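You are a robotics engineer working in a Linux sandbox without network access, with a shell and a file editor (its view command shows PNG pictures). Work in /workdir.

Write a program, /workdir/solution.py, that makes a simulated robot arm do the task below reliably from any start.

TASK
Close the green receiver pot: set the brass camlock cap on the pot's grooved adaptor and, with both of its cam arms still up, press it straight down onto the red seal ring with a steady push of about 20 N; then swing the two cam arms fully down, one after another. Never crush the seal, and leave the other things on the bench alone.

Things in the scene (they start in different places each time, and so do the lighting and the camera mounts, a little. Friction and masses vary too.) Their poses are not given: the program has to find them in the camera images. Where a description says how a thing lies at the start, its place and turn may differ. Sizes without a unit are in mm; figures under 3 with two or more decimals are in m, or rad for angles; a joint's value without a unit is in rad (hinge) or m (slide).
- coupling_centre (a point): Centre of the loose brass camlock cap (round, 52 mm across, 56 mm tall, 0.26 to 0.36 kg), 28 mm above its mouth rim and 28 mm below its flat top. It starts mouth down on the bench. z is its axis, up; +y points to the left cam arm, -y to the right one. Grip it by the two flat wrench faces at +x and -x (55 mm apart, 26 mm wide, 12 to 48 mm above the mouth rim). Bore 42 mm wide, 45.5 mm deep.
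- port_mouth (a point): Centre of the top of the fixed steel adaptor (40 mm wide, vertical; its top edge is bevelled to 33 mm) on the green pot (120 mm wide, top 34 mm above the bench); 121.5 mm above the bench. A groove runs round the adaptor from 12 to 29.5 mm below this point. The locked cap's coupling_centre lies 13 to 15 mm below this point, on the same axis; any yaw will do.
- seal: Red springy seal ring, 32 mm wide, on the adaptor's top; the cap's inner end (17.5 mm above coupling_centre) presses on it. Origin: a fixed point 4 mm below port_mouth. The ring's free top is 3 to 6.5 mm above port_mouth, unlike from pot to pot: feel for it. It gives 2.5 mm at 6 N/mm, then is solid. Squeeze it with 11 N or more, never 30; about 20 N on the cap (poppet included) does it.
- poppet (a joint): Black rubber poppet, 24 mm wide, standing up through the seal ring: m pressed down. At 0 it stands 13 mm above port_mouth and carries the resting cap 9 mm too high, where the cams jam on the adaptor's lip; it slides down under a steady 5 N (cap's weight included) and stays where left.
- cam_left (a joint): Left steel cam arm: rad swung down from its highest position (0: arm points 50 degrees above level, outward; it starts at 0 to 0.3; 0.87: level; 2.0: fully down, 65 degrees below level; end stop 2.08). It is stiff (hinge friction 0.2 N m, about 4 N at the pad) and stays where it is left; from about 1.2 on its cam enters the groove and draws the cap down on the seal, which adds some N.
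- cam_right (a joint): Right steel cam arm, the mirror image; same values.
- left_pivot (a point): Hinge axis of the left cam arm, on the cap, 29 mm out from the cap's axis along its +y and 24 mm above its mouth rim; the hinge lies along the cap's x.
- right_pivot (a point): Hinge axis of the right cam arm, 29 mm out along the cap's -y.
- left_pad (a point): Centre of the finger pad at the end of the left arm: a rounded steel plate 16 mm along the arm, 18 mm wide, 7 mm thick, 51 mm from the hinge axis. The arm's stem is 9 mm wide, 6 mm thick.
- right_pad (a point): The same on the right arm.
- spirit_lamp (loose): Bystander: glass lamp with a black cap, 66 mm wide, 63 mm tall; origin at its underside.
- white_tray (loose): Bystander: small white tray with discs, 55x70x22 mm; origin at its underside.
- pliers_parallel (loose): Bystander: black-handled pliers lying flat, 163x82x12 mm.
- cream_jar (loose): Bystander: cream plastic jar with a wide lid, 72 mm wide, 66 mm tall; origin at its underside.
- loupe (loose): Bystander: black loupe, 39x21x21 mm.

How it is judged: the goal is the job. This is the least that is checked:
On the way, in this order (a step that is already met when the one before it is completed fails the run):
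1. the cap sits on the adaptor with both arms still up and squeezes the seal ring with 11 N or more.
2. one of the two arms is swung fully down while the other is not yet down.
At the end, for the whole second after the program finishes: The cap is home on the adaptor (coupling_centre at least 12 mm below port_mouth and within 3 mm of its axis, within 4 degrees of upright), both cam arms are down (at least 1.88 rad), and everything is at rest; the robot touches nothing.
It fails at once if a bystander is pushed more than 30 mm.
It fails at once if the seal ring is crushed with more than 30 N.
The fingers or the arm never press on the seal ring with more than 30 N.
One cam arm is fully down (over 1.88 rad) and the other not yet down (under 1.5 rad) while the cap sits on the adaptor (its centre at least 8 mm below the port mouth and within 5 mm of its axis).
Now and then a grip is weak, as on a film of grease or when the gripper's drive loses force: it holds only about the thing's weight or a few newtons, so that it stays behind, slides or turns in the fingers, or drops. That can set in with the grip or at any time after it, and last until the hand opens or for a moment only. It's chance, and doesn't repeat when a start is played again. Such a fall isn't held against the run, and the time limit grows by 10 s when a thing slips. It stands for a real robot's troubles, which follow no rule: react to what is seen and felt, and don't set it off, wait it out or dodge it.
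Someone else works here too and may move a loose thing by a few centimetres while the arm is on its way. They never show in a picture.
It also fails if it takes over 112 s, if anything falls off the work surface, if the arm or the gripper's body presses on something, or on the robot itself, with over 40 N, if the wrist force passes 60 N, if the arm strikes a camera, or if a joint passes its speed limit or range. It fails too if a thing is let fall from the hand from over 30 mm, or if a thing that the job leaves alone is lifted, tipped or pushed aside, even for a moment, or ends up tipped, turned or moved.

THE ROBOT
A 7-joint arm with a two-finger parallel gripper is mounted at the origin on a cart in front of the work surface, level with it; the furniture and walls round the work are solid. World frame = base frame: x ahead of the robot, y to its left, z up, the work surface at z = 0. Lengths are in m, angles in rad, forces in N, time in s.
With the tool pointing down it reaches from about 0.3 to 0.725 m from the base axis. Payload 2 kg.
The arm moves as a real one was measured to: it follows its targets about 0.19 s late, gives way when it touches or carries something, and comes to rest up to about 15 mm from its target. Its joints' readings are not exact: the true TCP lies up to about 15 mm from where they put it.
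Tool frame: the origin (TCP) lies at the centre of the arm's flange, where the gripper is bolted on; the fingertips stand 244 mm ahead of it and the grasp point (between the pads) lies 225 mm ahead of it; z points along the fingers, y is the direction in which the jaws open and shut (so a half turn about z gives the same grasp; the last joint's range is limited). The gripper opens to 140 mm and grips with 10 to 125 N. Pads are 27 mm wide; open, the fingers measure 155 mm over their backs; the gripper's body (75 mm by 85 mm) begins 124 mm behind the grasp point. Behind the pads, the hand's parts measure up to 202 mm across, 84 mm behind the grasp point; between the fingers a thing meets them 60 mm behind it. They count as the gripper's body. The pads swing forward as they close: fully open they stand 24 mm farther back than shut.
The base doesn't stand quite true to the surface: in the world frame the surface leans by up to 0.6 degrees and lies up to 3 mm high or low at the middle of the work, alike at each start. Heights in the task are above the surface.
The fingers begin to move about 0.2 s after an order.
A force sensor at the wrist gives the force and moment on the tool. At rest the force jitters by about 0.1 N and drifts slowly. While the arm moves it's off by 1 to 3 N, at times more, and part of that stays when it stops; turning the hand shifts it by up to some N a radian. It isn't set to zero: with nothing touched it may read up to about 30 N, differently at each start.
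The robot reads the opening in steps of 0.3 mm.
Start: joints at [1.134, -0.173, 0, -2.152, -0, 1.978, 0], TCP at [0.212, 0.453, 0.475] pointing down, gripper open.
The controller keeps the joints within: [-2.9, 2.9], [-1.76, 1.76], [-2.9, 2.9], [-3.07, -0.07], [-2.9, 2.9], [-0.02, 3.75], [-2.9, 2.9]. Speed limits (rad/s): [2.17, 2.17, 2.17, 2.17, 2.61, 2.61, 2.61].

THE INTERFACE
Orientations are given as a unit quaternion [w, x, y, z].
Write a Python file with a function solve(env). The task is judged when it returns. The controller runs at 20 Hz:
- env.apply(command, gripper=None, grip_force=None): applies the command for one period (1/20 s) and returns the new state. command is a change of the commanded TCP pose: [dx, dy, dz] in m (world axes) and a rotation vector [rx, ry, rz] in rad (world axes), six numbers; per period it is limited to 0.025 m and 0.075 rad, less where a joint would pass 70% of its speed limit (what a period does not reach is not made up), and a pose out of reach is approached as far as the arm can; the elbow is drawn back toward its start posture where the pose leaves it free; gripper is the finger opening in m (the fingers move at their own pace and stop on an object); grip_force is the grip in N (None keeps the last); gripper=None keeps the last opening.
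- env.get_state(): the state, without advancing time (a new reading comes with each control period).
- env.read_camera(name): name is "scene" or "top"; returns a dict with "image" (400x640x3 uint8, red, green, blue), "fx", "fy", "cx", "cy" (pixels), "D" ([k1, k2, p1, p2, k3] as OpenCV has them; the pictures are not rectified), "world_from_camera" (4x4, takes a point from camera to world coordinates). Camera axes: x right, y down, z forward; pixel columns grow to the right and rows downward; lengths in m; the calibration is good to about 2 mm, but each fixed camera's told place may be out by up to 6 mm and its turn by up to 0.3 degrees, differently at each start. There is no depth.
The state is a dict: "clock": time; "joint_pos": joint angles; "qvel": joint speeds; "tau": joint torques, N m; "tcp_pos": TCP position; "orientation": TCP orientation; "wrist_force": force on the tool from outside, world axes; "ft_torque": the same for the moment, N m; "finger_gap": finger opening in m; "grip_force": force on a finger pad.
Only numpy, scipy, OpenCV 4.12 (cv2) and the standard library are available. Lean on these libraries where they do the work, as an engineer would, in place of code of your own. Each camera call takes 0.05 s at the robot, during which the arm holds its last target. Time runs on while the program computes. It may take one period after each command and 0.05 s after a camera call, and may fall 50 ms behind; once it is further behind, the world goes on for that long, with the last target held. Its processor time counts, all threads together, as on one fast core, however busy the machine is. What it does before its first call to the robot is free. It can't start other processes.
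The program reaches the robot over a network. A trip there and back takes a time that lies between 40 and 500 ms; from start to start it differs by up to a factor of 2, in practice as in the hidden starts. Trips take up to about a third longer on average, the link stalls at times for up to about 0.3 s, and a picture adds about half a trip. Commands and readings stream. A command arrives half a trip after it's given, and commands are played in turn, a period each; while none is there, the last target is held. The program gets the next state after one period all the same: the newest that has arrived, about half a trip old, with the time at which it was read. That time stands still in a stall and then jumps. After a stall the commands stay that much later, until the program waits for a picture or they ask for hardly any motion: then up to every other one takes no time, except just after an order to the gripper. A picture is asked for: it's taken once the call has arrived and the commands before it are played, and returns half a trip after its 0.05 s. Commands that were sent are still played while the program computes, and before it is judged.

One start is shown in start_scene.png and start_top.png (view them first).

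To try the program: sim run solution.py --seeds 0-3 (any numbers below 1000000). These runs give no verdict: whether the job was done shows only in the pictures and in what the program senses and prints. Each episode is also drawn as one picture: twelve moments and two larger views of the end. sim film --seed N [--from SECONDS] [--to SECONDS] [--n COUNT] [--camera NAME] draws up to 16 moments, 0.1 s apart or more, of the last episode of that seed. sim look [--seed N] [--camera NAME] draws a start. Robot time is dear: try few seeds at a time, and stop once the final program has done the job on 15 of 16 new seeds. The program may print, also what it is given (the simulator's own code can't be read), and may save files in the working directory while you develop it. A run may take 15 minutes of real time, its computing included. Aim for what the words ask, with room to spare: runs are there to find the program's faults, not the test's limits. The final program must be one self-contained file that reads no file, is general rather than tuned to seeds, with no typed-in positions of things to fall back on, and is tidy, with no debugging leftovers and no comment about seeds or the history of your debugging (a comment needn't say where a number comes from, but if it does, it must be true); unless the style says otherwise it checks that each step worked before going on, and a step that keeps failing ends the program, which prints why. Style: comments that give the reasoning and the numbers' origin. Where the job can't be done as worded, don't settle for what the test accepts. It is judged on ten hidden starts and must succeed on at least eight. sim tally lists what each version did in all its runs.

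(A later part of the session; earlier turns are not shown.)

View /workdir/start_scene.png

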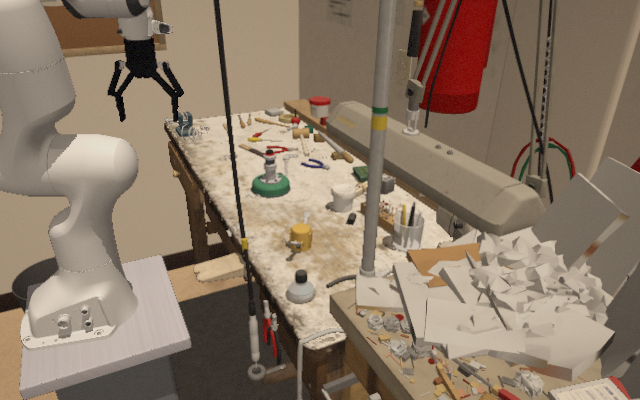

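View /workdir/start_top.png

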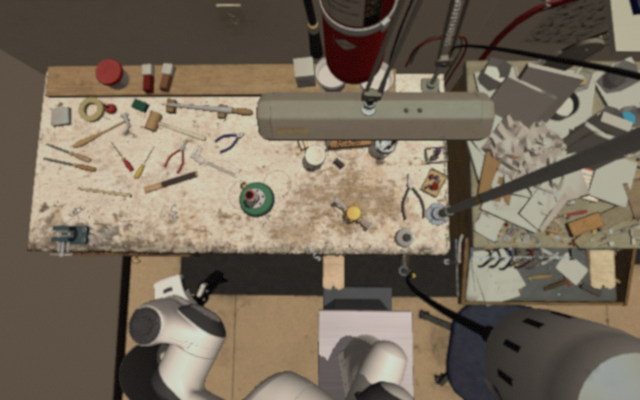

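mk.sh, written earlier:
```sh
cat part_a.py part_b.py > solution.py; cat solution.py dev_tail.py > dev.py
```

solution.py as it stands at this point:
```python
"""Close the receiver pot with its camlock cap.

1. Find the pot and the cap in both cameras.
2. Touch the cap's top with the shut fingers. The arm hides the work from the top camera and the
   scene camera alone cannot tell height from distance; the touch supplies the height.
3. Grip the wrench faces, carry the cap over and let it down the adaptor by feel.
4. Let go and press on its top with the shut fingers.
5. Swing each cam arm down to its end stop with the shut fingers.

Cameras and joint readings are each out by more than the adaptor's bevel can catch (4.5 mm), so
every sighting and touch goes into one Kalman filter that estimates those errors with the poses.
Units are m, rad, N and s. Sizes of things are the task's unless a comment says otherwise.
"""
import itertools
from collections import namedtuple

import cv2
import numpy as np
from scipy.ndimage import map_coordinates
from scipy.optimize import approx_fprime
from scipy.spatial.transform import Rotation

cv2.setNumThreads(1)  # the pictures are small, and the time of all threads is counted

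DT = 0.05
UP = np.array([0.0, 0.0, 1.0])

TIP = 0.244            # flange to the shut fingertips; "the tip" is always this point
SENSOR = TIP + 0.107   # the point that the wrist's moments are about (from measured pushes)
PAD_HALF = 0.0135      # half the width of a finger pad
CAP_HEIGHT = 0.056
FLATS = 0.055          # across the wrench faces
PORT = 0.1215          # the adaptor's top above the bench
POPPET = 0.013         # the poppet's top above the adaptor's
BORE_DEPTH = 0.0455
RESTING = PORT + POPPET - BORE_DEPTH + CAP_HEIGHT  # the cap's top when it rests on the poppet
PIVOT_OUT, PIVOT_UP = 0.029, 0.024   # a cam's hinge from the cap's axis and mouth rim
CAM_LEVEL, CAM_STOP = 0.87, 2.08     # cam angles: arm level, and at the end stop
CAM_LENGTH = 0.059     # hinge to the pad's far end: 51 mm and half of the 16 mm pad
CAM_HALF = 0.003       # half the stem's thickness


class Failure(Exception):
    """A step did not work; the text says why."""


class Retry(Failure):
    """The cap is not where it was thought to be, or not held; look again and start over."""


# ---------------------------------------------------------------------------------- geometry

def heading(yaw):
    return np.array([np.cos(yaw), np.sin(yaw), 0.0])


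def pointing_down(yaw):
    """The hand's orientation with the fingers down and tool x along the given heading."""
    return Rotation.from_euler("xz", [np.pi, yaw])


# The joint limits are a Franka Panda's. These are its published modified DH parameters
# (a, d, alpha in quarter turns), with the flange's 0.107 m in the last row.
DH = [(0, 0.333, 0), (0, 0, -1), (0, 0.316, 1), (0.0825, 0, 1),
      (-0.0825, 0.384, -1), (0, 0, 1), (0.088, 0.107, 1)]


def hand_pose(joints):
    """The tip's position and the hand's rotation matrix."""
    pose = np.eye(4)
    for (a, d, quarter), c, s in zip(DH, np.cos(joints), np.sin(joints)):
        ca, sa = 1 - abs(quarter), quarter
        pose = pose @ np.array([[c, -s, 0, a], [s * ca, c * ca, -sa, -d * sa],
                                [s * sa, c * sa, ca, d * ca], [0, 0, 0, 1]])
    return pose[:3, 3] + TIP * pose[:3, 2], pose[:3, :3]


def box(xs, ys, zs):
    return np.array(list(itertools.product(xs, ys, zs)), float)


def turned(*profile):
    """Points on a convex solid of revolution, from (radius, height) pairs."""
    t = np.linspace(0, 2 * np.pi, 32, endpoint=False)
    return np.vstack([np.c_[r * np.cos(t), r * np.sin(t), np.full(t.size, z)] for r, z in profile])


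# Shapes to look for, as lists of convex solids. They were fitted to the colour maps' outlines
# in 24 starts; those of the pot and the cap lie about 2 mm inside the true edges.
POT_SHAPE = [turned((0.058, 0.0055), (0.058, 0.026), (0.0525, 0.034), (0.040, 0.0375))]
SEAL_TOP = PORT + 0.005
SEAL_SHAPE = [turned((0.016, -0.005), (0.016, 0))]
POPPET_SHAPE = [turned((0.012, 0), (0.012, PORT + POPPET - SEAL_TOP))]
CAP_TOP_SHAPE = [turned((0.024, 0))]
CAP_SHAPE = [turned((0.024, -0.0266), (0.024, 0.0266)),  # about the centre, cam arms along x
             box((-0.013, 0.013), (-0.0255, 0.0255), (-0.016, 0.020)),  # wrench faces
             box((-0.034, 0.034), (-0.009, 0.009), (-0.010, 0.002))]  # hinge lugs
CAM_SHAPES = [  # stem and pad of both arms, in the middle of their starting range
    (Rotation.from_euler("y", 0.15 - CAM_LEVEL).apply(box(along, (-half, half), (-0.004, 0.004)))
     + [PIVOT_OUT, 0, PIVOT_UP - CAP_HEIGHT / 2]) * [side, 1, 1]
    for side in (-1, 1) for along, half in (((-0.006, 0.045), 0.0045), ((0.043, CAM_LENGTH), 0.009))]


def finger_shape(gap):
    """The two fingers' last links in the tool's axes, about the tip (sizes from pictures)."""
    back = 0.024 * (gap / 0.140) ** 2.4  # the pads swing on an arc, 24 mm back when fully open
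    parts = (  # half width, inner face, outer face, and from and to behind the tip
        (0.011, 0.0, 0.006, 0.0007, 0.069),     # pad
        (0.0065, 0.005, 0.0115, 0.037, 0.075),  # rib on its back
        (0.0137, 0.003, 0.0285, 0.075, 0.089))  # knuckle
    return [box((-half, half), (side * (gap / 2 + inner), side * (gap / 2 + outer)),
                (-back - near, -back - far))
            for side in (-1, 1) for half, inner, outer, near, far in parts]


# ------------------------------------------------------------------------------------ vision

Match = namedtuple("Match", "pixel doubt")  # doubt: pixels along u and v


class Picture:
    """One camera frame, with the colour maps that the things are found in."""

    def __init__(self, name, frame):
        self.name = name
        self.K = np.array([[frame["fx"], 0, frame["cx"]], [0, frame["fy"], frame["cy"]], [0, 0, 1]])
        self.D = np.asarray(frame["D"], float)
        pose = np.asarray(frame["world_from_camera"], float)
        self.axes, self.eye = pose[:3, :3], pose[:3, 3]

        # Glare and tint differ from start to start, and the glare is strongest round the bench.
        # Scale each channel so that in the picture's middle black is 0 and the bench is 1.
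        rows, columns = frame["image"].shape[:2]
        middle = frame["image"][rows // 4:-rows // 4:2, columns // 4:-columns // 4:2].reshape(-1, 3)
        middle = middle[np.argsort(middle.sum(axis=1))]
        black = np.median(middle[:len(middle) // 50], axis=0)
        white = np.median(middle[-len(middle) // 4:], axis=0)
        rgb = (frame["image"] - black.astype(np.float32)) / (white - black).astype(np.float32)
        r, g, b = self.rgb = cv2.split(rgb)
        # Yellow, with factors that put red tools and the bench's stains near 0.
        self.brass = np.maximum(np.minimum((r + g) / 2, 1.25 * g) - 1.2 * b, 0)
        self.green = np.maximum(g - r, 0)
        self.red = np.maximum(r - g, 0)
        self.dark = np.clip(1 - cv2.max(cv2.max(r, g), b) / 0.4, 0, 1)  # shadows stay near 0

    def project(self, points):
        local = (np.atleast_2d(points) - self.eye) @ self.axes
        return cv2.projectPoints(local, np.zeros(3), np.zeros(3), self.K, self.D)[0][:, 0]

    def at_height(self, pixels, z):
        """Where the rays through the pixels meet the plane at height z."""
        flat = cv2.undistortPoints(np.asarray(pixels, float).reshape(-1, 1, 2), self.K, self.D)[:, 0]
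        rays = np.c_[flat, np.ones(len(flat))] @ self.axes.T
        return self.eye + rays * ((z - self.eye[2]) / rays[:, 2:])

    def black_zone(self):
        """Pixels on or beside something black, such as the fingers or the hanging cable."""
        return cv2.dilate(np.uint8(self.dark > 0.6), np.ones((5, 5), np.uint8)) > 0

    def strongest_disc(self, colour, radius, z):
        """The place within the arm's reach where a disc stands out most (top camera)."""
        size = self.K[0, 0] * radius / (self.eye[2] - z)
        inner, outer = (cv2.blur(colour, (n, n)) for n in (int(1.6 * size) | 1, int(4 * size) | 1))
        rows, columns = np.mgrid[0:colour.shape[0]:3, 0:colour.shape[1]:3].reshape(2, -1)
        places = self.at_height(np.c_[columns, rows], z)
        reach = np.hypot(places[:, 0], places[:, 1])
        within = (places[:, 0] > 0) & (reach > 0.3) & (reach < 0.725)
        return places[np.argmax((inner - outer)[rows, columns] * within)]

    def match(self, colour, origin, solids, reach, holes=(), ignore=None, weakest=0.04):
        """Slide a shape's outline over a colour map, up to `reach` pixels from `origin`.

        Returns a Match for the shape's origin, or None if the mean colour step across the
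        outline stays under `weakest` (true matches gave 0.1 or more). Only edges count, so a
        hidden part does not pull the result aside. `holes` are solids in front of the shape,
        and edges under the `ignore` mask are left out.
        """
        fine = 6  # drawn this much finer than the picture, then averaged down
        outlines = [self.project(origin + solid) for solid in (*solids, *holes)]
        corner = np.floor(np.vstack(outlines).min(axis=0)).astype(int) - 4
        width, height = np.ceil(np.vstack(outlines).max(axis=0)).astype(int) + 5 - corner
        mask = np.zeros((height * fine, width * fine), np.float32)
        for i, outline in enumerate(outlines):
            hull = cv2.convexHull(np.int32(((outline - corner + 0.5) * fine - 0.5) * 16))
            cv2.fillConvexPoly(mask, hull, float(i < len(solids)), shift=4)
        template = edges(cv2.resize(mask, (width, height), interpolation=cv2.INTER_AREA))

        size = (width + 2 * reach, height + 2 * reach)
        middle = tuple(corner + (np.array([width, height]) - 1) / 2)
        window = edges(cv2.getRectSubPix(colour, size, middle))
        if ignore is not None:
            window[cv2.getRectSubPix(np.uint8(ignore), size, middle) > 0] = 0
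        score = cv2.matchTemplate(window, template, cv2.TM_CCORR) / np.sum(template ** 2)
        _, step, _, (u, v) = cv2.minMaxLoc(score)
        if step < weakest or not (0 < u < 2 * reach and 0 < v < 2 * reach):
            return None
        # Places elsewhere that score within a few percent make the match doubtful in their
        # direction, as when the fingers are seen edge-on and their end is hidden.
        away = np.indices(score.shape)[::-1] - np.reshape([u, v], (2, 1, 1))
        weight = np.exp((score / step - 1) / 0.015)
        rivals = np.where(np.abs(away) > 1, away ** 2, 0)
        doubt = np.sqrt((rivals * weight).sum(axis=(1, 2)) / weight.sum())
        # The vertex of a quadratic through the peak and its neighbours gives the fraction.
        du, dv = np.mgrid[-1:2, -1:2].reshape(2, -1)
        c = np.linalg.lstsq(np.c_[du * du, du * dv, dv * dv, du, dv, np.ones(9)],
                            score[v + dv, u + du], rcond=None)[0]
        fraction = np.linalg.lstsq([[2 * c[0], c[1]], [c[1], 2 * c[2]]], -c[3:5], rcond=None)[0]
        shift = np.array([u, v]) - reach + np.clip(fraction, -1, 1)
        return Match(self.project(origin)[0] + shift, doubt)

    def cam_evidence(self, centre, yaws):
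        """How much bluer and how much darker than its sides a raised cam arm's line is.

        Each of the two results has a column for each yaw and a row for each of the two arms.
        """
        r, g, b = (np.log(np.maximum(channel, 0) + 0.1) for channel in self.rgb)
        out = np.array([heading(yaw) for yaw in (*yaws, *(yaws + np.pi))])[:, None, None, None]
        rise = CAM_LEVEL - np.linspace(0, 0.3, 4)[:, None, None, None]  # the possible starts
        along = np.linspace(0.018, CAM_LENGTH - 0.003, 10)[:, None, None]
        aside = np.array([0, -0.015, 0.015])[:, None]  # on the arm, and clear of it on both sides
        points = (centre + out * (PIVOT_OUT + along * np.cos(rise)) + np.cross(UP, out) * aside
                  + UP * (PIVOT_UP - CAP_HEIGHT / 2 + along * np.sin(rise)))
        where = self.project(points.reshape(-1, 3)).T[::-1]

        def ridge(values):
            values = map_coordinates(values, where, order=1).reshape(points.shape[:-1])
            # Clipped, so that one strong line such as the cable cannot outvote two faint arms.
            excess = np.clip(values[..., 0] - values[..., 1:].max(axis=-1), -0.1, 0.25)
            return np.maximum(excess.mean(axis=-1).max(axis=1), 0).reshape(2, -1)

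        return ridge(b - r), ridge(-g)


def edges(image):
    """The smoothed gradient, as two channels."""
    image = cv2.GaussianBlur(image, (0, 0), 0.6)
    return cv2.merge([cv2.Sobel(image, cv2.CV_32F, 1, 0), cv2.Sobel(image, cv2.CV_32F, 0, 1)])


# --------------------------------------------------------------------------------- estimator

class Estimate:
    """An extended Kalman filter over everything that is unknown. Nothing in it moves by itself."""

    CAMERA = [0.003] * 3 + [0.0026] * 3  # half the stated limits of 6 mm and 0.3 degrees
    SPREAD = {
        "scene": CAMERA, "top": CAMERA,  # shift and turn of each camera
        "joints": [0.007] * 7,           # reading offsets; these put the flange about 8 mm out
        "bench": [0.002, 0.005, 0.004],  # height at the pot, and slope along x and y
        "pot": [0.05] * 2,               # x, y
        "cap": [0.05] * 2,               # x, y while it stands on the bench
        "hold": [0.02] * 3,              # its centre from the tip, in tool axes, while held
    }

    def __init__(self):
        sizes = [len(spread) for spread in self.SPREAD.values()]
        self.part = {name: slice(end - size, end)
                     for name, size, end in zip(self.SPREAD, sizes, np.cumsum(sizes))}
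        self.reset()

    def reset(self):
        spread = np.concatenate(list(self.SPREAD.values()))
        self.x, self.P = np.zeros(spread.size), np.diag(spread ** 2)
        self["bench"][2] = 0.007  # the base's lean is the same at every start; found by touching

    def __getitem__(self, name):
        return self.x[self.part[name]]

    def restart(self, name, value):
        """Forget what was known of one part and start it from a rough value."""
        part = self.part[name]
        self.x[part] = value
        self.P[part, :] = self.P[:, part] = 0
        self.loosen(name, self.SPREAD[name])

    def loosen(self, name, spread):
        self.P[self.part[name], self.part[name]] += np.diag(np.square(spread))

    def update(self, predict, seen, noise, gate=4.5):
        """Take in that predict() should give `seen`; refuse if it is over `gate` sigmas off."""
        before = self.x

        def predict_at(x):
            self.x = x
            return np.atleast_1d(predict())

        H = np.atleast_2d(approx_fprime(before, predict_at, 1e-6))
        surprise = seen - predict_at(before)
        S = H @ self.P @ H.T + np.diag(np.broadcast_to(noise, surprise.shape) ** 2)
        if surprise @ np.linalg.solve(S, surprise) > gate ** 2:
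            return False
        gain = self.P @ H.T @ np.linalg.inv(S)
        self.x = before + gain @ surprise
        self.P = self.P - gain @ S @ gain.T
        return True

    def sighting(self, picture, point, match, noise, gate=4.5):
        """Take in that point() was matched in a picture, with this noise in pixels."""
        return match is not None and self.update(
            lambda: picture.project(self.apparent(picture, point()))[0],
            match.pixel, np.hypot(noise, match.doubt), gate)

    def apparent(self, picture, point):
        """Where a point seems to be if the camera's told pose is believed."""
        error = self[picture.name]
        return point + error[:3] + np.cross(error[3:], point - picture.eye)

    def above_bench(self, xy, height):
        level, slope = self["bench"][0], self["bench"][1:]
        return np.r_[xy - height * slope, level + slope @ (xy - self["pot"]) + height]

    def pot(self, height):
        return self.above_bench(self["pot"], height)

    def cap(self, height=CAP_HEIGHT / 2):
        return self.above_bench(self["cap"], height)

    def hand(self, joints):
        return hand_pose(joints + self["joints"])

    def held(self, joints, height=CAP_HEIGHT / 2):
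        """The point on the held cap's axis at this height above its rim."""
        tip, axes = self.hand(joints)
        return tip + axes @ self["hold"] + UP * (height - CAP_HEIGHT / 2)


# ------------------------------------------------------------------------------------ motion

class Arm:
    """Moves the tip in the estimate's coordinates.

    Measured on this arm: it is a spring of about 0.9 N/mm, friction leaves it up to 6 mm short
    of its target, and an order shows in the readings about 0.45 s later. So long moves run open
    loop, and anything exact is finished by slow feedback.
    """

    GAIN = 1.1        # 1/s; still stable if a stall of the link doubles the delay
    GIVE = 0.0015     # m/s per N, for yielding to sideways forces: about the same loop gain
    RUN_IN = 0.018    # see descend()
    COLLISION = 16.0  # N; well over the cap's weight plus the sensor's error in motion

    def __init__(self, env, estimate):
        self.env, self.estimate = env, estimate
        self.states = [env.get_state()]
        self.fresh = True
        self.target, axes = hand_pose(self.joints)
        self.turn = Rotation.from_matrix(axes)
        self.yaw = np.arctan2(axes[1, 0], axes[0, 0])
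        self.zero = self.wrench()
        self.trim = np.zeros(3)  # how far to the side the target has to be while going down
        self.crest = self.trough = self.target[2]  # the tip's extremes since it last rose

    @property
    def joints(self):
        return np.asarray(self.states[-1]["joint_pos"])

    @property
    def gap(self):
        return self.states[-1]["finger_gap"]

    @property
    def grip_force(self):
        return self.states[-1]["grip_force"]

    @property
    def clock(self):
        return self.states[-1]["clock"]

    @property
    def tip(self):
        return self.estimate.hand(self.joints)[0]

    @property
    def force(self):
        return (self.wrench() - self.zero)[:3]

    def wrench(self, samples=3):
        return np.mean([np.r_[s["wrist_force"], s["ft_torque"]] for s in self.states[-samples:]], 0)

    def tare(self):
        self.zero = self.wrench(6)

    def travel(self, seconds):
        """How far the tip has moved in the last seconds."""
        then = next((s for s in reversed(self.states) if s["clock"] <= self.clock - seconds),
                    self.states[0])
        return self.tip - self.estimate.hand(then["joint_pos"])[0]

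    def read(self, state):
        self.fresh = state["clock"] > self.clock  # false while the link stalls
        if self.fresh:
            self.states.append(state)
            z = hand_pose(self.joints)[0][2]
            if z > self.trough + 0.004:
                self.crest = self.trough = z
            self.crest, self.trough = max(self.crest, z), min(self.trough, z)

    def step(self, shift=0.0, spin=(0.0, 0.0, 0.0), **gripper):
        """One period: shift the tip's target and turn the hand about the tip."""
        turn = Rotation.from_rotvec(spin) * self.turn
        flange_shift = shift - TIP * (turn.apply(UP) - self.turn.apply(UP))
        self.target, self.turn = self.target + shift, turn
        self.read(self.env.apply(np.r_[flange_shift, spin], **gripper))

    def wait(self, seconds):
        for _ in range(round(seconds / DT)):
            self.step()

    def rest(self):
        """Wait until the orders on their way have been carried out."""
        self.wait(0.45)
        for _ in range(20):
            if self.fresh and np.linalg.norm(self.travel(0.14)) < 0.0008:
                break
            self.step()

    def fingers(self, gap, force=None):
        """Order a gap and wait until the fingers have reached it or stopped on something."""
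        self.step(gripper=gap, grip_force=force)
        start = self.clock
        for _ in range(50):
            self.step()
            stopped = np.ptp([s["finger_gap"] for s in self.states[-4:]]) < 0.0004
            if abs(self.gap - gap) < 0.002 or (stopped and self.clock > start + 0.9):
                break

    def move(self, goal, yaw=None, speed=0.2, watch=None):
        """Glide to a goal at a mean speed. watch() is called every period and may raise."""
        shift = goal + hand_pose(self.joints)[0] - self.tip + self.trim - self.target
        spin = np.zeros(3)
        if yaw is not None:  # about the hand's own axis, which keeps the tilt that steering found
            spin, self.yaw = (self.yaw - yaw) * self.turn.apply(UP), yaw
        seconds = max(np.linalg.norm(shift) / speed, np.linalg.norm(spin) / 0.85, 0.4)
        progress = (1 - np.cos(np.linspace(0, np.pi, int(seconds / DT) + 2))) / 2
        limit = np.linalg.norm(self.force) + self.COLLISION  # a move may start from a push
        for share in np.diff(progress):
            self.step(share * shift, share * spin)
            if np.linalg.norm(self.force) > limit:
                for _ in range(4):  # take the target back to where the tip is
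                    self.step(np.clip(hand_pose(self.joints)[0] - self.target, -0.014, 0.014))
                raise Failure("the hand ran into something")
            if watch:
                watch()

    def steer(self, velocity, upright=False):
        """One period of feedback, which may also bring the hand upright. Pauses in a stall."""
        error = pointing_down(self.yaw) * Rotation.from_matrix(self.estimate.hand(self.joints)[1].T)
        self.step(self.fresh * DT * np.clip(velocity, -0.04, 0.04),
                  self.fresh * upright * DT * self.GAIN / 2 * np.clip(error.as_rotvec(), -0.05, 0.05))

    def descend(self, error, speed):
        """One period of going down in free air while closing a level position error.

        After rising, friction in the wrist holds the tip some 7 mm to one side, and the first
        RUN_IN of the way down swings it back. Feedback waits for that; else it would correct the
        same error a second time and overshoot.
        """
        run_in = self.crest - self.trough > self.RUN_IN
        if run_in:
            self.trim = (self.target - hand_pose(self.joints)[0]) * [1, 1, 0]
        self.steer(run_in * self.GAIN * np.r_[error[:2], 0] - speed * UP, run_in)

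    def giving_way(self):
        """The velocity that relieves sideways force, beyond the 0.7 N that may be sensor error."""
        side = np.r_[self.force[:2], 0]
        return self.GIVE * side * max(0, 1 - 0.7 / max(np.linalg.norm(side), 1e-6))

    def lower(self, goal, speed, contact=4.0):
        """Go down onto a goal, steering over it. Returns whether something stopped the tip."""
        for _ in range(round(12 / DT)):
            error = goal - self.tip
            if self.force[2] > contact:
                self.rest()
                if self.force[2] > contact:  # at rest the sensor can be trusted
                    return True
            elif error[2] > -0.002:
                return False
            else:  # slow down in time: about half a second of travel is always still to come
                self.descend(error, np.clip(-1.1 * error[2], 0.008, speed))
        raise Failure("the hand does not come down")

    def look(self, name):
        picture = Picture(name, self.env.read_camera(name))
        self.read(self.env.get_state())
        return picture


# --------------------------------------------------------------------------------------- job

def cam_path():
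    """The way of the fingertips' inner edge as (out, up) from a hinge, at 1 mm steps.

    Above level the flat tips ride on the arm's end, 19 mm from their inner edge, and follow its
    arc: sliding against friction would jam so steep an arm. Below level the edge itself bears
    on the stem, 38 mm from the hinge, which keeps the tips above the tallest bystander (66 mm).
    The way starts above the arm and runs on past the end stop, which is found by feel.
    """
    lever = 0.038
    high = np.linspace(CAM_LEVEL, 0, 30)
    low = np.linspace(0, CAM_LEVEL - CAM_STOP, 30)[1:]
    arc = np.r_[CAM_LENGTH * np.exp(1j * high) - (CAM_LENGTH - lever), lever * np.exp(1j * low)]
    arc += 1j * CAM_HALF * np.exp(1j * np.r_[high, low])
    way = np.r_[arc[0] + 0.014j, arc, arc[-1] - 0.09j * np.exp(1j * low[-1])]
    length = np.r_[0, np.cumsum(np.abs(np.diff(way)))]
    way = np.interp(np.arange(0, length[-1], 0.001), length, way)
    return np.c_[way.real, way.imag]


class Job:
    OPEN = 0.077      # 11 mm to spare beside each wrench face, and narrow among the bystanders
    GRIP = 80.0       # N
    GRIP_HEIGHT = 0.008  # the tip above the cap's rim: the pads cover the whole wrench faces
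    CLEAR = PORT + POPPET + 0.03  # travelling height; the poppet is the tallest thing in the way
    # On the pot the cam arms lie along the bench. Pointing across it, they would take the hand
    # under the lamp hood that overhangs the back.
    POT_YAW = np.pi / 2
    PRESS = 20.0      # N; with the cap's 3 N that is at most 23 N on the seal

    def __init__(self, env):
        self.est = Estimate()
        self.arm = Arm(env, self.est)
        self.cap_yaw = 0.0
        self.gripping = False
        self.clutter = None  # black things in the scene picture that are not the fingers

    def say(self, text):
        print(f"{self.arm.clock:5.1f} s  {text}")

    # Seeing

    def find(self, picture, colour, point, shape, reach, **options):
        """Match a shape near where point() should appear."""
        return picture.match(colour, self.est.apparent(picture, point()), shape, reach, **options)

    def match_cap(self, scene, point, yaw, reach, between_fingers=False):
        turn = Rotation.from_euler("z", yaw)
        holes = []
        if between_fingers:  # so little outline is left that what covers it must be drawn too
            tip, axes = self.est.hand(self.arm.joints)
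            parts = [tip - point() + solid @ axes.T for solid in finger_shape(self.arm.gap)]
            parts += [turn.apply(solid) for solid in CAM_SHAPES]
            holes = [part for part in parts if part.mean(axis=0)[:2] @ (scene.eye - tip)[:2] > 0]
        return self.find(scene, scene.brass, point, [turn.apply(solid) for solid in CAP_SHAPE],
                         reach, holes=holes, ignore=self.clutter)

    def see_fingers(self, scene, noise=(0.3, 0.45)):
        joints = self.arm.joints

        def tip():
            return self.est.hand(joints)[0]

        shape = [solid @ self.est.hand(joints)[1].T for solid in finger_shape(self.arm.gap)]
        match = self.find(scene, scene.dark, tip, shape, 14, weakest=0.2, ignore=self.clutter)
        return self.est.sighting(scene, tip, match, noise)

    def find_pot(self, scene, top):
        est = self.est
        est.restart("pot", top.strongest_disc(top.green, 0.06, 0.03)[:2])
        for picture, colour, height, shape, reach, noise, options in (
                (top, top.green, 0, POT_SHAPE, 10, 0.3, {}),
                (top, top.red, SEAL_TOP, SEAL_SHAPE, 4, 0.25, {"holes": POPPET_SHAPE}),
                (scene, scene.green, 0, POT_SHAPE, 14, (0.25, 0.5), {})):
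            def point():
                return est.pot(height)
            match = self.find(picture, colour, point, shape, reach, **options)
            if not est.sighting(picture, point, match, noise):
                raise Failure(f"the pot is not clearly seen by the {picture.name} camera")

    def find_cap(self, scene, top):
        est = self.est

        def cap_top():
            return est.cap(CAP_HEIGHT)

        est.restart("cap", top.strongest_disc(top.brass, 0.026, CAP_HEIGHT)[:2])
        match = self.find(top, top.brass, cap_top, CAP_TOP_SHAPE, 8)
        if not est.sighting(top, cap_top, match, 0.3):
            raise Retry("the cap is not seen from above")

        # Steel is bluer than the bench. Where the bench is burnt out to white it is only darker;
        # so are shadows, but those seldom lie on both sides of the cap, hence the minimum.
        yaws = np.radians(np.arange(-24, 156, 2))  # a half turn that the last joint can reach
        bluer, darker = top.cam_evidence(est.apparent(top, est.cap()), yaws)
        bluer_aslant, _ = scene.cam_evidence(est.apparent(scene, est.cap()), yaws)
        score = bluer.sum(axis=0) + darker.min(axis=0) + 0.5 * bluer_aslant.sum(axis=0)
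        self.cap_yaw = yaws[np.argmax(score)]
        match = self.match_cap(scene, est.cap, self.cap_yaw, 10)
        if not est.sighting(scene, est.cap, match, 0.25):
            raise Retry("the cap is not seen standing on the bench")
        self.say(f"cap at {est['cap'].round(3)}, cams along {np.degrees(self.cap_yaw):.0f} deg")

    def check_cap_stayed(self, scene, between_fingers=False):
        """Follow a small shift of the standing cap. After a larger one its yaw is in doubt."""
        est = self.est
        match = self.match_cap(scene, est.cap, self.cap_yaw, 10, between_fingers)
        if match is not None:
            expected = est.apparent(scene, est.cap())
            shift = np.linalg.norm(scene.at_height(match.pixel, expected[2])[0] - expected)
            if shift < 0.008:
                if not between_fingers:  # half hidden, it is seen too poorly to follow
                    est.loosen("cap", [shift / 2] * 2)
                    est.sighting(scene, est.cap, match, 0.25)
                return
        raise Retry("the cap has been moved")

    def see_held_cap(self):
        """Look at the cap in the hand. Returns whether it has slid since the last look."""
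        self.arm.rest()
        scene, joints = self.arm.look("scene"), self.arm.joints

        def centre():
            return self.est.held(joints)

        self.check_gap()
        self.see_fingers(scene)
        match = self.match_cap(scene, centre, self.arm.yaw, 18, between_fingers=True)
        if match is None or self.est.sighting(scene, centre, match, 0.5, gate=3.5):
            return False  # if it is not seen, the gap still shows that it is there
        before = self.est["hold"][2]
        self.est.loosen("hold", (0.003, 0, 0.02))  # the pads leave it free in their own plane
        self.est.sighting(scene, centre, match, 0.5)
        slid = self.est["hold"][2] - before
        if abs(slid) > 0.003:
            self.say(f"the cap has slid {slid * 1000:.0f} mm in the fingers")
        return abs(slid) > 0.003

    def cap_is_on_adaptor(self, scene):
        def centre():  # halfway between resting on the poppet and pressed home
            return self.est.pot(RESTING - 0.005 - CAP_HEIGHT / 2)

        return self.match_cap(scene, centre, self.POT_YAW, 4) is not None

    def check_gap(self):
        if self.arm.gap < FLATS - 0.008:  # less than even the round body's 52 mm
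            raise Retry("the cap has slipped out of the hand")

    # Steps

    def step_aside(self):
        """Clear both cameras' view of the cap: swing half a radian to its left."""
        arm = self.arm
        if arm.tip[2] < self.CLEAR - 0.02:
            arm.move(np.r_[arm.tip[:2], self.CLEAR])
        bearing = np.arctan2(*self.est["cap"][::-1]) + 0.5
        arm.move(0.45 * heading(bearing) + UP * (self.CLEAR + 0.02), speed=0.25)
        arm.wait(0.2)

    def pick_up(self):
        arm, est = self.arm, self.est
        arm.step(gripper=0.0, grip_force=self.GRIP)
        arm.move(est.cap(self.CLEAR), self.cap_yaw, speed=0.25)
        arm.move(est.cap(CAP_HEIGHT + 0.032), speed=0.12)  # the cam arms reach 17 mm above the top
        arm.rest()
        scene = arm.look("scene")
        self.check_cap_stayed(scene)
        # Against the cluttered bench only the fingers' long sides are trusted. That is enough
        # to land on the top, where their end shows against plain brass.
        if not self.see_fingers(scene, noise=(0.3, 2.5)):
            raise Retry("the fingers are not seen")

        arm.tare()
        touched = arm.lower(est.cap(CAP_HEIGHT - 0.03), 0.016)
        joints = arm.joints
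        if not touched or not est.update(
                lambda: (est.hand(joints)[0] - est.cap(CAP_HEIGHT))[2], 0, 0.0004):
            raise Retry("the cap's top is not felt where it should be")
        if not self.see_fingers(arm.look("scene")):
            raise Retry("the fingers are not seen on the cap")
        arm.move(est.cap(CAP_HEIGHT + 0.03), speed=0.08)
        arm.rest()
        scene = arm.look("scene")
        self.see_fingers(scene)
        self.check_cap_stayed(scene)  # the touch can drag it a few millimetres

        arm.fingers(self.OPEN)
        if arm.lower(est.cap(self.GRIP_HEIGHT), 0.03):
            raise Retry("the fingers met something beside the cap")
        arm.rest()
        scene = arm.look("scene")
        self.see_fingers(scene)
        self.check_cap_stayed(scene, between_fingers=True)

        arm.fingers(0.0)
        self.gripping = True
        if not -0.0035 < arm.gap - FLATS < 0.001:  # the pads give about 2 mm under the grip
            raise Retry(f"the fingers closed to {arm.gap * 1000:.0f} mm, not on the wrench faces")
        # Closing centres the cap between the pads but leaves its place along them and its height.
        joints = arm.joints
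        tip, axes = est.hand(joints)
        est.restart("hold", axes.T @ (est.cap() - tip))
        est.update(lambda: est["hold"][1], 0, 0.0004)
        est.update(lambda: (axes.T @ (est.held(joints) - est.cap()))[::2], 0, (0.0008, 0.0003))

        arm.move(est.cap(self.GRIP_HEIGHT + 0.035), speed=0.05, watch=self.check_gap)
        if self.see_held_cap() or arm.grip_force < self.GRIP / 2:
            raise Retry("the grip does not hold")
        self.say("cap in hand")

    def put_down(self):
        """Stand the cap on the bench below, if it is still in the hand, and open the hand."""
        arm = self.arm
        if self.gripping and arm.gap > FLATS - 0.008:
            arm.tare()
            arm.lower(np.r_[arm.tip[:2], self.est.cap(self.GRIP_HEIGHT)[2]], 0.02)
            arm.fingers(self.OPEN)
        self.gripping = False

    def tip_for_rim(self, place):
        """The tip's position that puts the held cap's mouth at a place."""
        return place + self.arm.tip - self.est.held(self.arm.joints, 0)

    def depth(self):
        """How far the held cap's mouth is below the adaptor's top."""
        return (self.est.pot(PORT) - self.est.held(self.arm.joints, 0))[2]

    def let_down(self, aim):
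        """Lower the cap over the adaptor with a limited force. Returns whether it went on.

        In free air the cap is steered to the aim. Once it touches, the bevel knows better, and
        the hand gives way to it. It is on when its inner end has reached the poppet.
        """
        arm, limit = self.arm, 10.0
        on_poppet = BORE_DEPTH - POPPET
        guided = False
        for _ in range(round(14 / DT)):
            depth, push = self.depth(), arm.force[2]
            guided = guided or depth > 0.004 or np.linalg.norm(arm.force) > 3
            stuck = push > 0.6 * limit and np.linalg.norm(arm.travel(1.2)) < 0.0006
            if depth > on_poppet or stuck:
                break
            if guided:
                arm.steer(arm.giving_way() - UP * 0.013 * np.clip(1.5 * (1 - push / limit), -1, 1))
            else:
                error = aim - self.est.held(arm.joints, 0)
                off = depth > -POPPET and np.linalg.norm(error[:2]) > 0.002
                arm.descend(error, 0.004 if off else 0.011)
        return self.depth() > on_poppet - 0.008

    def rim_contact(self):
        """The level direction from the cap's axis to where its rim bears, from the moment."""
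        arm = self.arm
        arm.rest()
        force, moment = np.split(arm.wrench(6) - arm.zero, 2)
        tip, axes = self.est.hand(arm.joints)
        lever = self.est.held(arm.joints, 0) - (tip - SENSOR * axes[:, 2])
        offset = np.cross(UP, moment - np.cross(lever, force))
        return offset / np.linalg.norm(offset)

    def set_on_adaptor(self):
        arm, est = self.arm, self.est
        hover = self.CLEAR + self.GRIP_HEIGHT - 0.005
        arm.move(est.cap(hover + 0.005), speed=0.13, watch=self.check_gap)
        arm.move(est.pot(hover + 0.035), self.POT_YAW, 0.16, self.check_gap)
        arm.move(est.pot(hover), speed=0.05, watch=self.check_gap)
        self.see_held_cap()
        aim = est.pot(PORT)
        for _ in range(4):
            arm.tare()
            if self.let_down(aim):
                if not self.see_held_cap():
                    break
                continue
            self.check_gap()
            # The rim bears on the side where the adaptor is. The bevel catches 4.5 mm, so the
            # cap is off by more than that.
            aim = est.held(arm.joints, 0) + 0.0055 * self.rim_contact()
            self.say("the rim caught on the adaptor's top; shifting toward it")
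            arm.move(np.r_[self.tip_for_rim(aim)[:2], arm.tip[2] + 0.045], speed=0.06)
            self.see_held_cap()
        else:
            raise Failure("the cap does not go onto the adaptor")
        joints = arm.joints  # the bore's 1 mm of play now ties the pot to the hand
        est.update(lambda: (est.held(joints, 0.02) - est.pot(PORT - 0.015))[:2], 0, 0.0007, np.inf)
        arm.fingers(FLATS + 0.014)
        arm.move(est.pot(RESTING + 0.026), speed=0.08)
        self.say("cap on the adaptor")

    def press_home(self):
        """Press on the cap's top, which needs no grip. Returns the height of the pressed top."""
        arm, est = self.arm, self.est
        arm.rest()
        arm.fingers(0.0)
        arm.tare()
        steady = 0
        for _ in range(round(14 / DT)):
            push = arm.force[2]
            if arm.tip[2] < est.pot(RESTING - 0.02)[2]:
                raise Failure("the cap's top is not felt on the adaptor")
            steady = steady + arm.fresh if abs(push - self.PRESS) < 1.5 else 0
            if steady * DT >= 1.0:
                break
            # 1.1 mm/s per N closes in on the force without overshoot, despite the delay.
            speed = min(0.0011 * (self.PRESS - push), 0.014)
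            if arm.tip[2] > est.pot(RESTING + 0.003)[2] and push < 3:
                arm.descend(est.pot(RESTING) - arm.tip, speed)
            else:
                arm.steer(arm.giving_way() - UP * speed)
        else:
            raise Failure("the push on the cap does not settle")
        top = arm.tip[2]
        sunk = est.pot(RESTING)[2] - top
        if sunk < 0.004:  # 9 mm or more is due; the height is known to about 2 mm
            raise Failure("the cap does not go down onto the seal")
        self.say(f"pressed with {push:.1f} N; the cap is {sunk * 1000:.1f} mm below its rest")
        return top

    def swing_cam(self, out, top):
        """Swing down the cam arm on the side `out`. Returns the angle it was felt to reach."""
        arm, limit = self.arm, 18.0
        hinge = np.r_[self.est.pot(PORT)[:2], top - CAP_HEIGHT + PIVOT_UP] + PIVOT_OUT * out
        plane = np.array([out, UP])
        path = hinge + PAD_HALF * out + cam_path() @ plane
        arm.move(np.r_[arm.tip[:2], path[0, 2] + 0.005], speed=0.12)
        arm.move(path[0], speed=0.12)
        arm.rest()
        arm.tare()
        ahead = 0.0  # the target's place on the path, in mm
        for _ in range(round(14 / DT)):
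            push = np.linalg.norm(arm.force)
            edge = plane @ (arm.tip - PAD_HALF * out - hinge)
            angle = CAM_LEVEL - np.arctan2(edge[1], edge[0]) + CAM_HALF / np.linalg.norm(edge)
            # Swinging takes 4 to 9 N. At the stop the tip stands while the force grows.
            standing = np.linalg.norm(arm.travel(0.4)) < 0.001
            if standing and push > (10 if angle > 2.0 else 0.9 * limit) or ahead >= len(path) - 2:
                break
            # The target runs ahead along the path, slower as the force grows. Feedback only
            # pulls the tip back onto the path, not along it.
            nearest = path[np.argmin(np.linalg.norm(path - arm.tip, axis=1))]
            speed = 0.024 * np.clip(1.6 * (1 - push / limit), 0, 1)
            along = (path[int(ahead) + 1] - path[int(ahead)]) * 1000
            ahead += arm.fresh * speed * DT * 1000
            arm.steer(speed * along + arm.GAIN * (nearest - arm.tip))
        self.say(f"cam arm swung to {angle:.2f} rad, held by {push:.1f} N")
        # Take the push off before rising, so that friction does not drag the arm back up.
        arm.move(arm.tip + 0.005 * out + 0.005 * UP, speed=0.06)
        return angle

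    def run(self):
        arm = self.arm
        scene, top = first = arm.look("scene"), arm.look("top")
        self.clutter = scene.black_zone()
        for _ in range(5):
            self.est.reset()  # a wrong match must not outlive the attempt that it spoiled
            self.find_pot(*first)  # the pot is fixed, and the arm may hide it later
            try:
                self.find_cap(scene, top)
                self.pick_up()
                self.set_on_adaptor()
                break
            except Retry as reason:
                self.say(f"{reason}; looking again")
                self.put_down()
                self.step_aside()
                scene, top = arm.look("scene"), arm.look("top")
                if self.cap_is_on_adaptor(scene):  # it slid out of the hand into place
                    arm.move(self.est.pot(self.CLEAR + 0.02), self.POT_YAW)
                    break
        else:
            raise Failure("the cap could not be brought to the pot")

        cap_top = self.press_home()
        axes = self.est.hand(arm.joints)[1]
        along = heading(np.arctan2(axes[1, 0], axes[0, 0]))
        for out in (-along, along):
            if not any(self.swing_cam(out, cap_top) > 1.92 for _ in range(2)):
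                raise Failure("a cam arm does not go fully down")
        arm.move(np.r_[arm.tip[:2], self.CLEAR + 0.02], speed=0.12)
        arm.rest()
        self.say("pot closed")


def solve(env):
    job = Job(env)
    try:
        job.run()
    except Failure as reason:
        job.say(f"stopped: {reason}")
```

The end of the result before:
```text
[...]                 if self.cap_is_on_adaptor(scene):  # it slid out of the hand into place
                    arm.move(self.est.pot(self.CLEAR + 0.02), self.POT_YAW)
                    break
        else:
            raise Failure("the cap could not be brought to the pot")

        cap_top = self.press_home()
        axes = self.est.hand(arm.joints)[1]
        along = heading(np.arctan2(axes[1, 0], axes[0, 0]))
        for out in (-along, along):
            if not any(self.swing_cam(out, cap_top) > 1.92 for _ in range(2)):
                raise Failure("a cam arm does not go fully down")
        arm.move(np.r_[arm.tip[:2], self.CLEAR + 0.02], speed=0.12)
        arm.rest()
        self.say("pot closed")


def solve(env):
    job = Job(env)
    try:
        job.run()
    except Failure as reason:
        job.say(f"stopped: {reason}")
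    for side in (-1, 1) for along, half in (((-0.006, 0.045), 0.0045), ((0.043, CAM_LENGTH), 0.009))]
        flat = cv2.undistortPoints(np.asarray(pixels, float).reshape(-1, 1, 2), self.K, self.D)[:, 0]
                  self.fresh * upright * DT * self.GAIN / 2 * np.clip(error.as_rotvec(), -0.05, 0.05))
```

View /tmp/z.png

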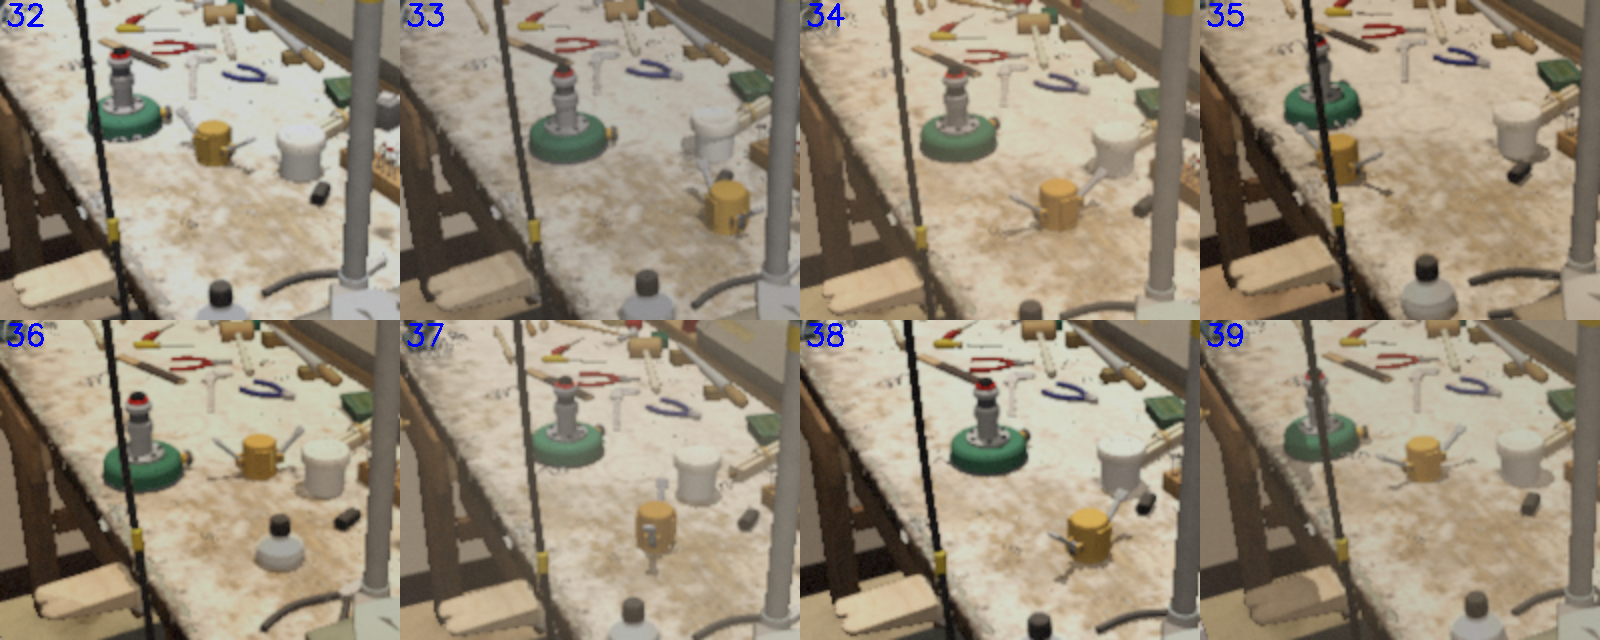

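```bash
cd /workdir; python3 - <<'E'
s=open('part_a.py').read()
def rep(a,b):
    global s
    assert a in s,a
    s=s.replace(a,b)
rep('''They were fitted to the colour maps' outlines
# in 24 starts; those of the pot and the cap lie about 2 mm inside the true edges.''','''The pot and the cap were fitted to their
# outlines in the colour maps, which lie about 2 mm inside the true edges.''')
rep('''        outline stays under `weakest` (true matches gave 0.1 or more). Only edges count, so a
        hidden part does not pull the result aside. `holes` are solids in front of the shape,
        and edges under the `ignore` mask are left out.''','''        outline stays under `weakest`. Only edges count, so a hidden part does not pull the
        result aside. `holes` are solids in front of the shape, and edges under the `ignore`
        mask are left out.''')
rep("    for side in (-1, 1) for along, half in (((-0.006","    for side in (-1, 1)\n    for along, half in (((-0.006")
rep('''        flat = cv2.undistortPoints(np.asarray(pixels, float).reshape(-1, 1, 2), self.K, self.D)[:, 0]
''','''        pixels = np.asarray(pixels, float).reshape(-1, 1, 2)
        flat = cv2.undistortPoints(pixels, self.K, self.D)[:, 0]
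''')
rep("SEAL_TOP = PORT + 0.005\n","SEAL_TOP = PORT + 0.005  # about the middle of its range\n")
rep("        middle = frame[\"image\"][rows // 4:-rows // 4:2, columns // 4:-columns // 4:2].reshape(-1, 3)\n","        middle = frame[\"image\"][rows // 4:-rows // 4:2, columns // 4:-columns // 4:2]\n        middle = middle.reshape(-1, 3)\n")
rep("Pixels on or beside something black, such as the fingers or the hanging cable.","Pixels on or beside something black, such as the hanging cable or the loupe.")
open('part_a.py','w').write(s)
s=open('part_b.py').read()
rep("0.007  # the base's lean is the same at every start; found by touching","0.007  # touches showed about this rise toward +y, alike at each start")
rep('''    def fingers(self, gap, force=None):''','''    def fingers(self, gap):''')
rep("self.step(gripper=gap, grip_force=force)","self.step(gripper=gap)")
rep("        seconds = max(np.linalg.norm(shift) / speed, np.linalg.norm(spin) / 0.85, 0.4)",
"        # Turning at 0.6 rad/s keeps the last joint under the speed that the controller clips at.\n        seconds = max(np.linalg.norm(shift) / speed, np.linalg.norm(spin) / 0.6, 0.4)")
rep('''        self.step(self.fresh * DT * np.clip(velocity, -0.04, 0.04),
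                  self.fresh * upright * DT * self.GAIN / 2 * np.clip(error.as_rotvec(), -0.05, 0.05))
''','''        spin = upright * self.GAIN / 2 * np.clip(error.as_rotvec(), -0.05, 0.05)
        self.step(self.fresh * DT * np.clip(velocity, -0.04, 0.04), self.fresh * DT * spin)
''')
rep("    RUN_IN = 0.018    # see descend()","    RUN_IN = 0.018    # m of descent until the wrist's friction has changed sides")
rep('''        for _ in range(4):
            arm.tare()
            if self.let_down(aim):
                if not self.see_held_cap():
                    break
                continue
            self.check_gap()
''','''        arm.tare()
        for _ in range(4):
            went_on = self.let_down(aim)
            if self.see_held_cap():
                continue  # the depth was misjudged; go on from where the cap really is
            if went_on:
                break
''')
rep('''            arm.move(np.r_[self.tip_for_rim(aim)[:2], arm.tip[2] + 0.045], speed=0.06)
            self.see_held_cap()
''','''            arm.move(arm.tip + aim - mouth + 0.045 * UP, speed=0.06)
            self.see_held_cap()
            arm.tare()
''')
rep("            aim = est.held(arm.joints, 0) + 0.0055 * self.rim_contact()","            mouth = est.held(arm.joints, 0)\n            aim = mouth + 0.0055 * self.rim_contact()")
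a=s.index("    def tip_for_rim");b=s.index("    def depth");s=s[:a]+s[b:]
rep('''        arm = self.arm
        arm.rest()
        force, moment''','''        arm = self.arm
        force, moment''')
rep("arm.fingers(FLATS + 0.014)","arm.fingers(self.OPEN)")
rep('''    def set_on_adaptor(self):
''','''    def set_on_adaptor(self):
        """Carry the cap over, let it down onto the poppet, let go and rise clear of it."""
''')
rep("        arm.move(est.pot(hover + 0.035), self.POT_YAW","        # Arrive from above, so that the run-in is over before the fine steering starts.\n        arm.move(est.pot(hover + 0.035), self.POT_YAW")
rep('''    def pick_up(self):
''','''    def pick_up(self):
        """Touch the cap's top to fix the height, grip its wrench faces and lift it a little."""
''')
rep('''        arm, limit = self.arm, 10.0
''','''        arm, limit = self.arm, 10.0  # N: twice what the poppet takes, a third of the seal's limit
''')
rep("        arm, limit = self.arm, 18.0\n","        arm, limit = self.arm, 18.0  # N; even if all of it went down, the seal would be safe\n")
rep('''                off = depth > -POPPET and np.linalg.norm(error[:2]) > 0.002
''','''                # Close above the adaptor, creep until the cap is within 2 mm of the aim.
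                off = depth > -POPPET and np.linalg.norm(error[:2]) > 0.002
''')
rep('''            if standing and push > (10 if angle > 2.0 else 0.9 * limit) or ahead >= len(path) - 2:
                break''','''            enough = 10.0 if angle > 2.0 else 0.9 * limit
            if (standing and push > enough) or ahead >= len(path) - 2:
                break''')
rep('''            if not any(self.swing_cam(out, cap_top) > 1.92 for _ in range(2)):''','''            # The cap's play makes the 2.08 rad stop read as 2.0 to 2.3. Much more than that
            # means that the fingers missed the arm and met the adaptor.
            if not any(1.95 < self.swing_cam(out, cap_top) < 2.45 for _ in range(2)):''')
rep('''        arm.rest()
        self.say("pot closed")''','''        arm.rest()
        if not self.cap_is_on_adaptor(arm.look("scene")):
            raise Failure("both cams were felt to close, but the cap is not seen on the adaptor")
        self.say("pot closed")''')
rep("    GRIP = 80.0       # N\n","    GRIP = 80.0       # N; the cap is solid brass and must not turn when its rim meets the bevel\n")
rep("OPEN = 0.077      #","OPEN = 0.077      #")
rep('''    def find_pot(self, scene, top):
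''','''    def find_pot(self, scene, top):
        """Locate the pot by its green body and, from above, its red ring.

        Seen aslant, the ring and the poppet merge with the tools that lie behind them.
        """
''')
rep('''    def find_cap(self, scene, top):
''','''    def find_cap(self, scene, top):
        """Locate the standing cap and the line of its cam arms."""
''')
rep("            if shift < 0.008:\n","            if shift < 0.008:  # more than noise and the drag of a touch\n")
rep("    def see_fingers(self, scene, noise=(0.3, 0.45)):\n","    def see_fingers(self, scene, noise=(0.3, 0.45)):\n        \"\"\"Correct the hand's place from a picture. Returns whether the fingers were found.\"\"\"\n")
open('part_b.py','w').write(s)
E
sh mk.sh; awk 'length>100' solution.py; sim run dev.py --seeds 32,33,35,39,41 | grep -v drawn
```

```text
seed 32: ran (64.24 s, 0.07 s of it while the program computed)
  peaks (forces smoothed over 0.04 s; joint_speed as a share of its limit): {'wrist_N': 19.81, 'joint_speed': 0.56}
  printed:
      0.7 s  cap at [0.557 0.246], cams along 110 deg
     17.0 s  cap in hand
     30.0 s  cap on the adaptor
     39.7 s  pressed with 19.1 N; the cap is 10.6 mm below its rest
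     48.8 s  cam arm swung to 2.23 rad, held by 15.0 N
     59.4 s  cam arm swung to 2.08 rad, held by 10.1 N
     62.4 s  pot closed
    476_414 find_pot[-0.4 -0.4] find_pot[-0.2 -0.1] find_pot[-0.2  2.7] find_cap[-1.  -0.4] find_cap[0.9 0.7] check_cap_[0.2 0.1] see_finger[-3.6 -0.6] pick_up[-1.6] see_finger[-0.2 -0.9] see_finger[-0.  -0.5] check_cap_[0.3 0.2] see_finger[ 0.2 -0.3] pick_up[2.5] pick_up[-0.  0.] see_finger[ 0.1 -0. ] see_held_c[-0.4  0.4] see_finger[0.5 0.4] see_held_c[-0.3  0.3] see_finger[0.6 0.1] see_held_c[-0.1  0.2] set_on_ada[-0.7  2.2]
    joints [ 7.1  1.2  7.6 -3.7  1.3 -0.9 -0. ] bench [-0.4 -3.7  8.2] hold [  1.4  -0.2 -20.6]
seed 33: ran (68.78 s, 0.12 s of it while the program computed)
  peaks (forces smoothed over 0.04 s; joint_speed as a share of its limit): {'wrist_N': 19.17, 'joint_speed': 0.42}; upsets: ['coupling was moved 18 mm at 2.9 s']
  printed:
      0.6 s  cap at [ 0.594 -0.003], cams along 92 deg
      5.6 s  the cap has been moved; looking again
      8.3 s  cap at [ 0.612 -0.001], cams along 88 deg
     24.1 s  cap in hand
     37.6 s  cap on the adaptor
     46.5 s  pressed with 18.9 N; the cap is 10.6 mm below its rest
     55.1 s  cam arm swung to 2.26 rad, held by 13.0 N
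     64.4 s  cam arm swung to 2.03 rad, held by 10.2 N
     67.0 s  pot closed
    502_309 find_pot[-2.3 -0.7] find_pot[-0.4 -0.1] find_pot[1.7 0.8] find_cap[-1.2 -0.7] find_cap[0.4 0.7] find_pot[-2.3 -0.7] find_pot[-0.4 -0.1] find_pot[1.7 0.8] find_cap[0.9 0.1] find_cap[0.5 0.7] check_cap_[0.  0.1] see_finger[-2.3 -0.1] pick_up[0.2] see_finger[ 0.  -0.3] see_finger[-0.  -0.1] check_cap_[ 0.5 -0.2] see_finger[-0.3  0.1] pick_up[1.2] pick_up[0. 0.] see_finger[-0.3  0.2] see_held_c[-0.2 -0. ] see_finger[ 0.2 -0.1] see_held_c[-0.3 -0.2] see_finger[0.3 0.4] see_held_c[-0.1 -0.1] set_on_ada[-0.7  1.1]
    joints [ 2.9  1.4  3.4 -2.5  0.5 -1.6 -0. ] bench [-0.7 -2.2  7.4] hold [  1.4  -0.1 -20.6]
seed 35: ran (67.13 s, 0.12 s of it while the program computed)
  peaks (forces smoothed over 0.04 s; joint_speed as a share of its limit): {'wrist_N': 19.37, 'joint_speed': 0.57}; upsets: ['coupling was moved 22 mm at 1.6 s']
  printed:
      0.5 s  cap at [0.403 0.209], cams along 116 deg
      3.7 s  the cap has been moved; looking again
      5.9 s  cap at [0.408 0.186], cams along 116 deg
     20.7 s  cap in hand
     33.4 s  cap on the adaptor
     42.9 s  pressed with 19.0 N; the cap is 12.0 mm below its rest
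     51.7 s  cam arm swung to 2.26 rad, held by 14.5 N
     62.8 s  cam arm swung to 2.05 rad, held by 10.3 N
     65.4 s  pot closed
    452_409 find_pot[-1.9  0.2] find_pot[ 0.2 -0.1] find_pot[1.8 1.6] find_cap[-0.1 -1.7] find_cap[-0.2  0.5] find_pot[-1.9  0.2] find_pot[ 0.2 -0.1] find_pot[1.8 1.6] find_cap[0.5 0.2] find_cap[-0.   0.5] check_cap_[0. 0.] see_finger[-2.3  0.5] pick_up[-0.3] see_finger[-0.2  0.1] see_finger[-0.2 -0.1] check_cap_[ 0.1 -0. ] see_finger[ 0.4 -0.3] pick_up[2.2] pick_up[-0. -0.] see_finger[-0.  -1.4] see_held_c[-0.3  0.4] see_finger[-0.2 -0. ] see_held_c[-0.3  0.3] see_finger[0.3 0. ] see_held_c[-0.3  0.2] set_on_ada[-0.4  0.7]
    joints [ 5.   1.2  3.1 -3.4  3.6 -1.1  0. ] bench [-0.6 -0.2  8.8] hold [  0.3  -0.2 -20.5]
seed 39: ran (64.72 s, 0.11 s of it while the program computed)
  peaks (forces smoothed over 0.04 s; joint_speed as a share of its limit): {'wrist_N': 19.18, 'joint_speed': 0.26}
  printed:
      0.6 s  cap at [0.54  0.243], cams along 10 deg
     16.6 s  cap in hand
     31.0 s  cap on the adaptor
     40.5 s  pressed with 19.0 N; the cap is 12.1 mm below its rest
     49.4 s  cam arm swung to 2.30 rad, held by 15.0 N
     60.1 s  cam arm swung to 2.02 rad, held by 10.0 N
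     62.9 s  pot closed
    432_415 find_pot[-0.6  0.6] find_pot[-0.5 -0.3] find_pot[2.3 0.1] find_cap[ 0.4 -0.2] find_cap[ 0.3 -0.1] check_cap_[0.1 0.1] see_finger[-0.8  0. ] pick_up[-1.2] see_finger[-0.1 -0.4] see_finger[-0.1 -0. ] check_cap_[ 0.2 -0. ] see_finger[ 0.1 -0.3] pick_up[-0.7] pick_up[ 0. -0.] see_finger[-0.1  0.1] see_held_c[0.  0.3] see_finger[0.2 0.9] see_held_c[-0.3  0.4] see_finger[0.4 0.3] see_held_c[-0.1  0.5] set_on_ada[-1.2  1.7]
    joints [ 3.8  0.8  3.3 -3.  -0.8  1.1  0.1] bench [ 0.3 -3.2  6.4] hold [ -0.4  -0.2 -20.7]
seed 41: ran (70.64 s, 0.15 s of it while the program computed)
  peaks (forces smoothed over 0.04 s; joint_speed as a share of its limit): {'wrist_N': 19.55, 'joint_speed': 0.3}; upsets: ['coupling was moved 15 mm at 2.1 s']
  printed:
      0.6 s  cap at [0.445 0.175], cams along -18 deg
      4.7 s  the cap has been moved; looking again
      7.0 s  cap at [0.447 0.161], cams along -18 deg
     22.5 s  cap in hand
     37.5 s  cap on the adaptor
     47.3 s  pressed with 19.0 N; the cap is 10.9 mm below its rest
     56.0 s  cam arm swung to 2.19 rad, held by 13.8 N
     66.2 s  cam arm swung to 2.13 rad, held by 10.7 N
     68.9 s  pot closed
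    515_372 find_pot[-1.  -0.3] find_pot[-0.2 -0.2] find_pot[ 2.4 -0.5] find_cap[-1.  -0.5] find_cap[0.2 0.1] find_pot[-1.  -0.3] find_pot[-0.2 -0.2] find_pot[ 2.4 -0.5] find_cap[ 0.5 -1. ] find_cap[0.2 0.1] check_cap_[0.  0.3] see_finger[-3.7 -7.3] pick_up[-0.5] see_finger[0.5 0.5] see_finger[0.1 0. ] check_cap_[0.2 0. ] see_finger[0.4 0.8] pick_up[0.4] pick_up[-0. -0.] see_finger[ 0.3 -0.3] see_held_c[0.1 0.7] see_finger[-0.  -0.1] see_held_c[-0.3  0.1] see_finger[ 0.2 -0.1] see_held_c[-0.1  0.1] set_on_ada[-0.6  0.7]
    joints [ 4.8 -2.6  1.6 -4.7  6.5 -4.   0. ] bench [-0.1 -0.4  7.2] hold [ -1.3  -0.1 -20.8]
5 run
```

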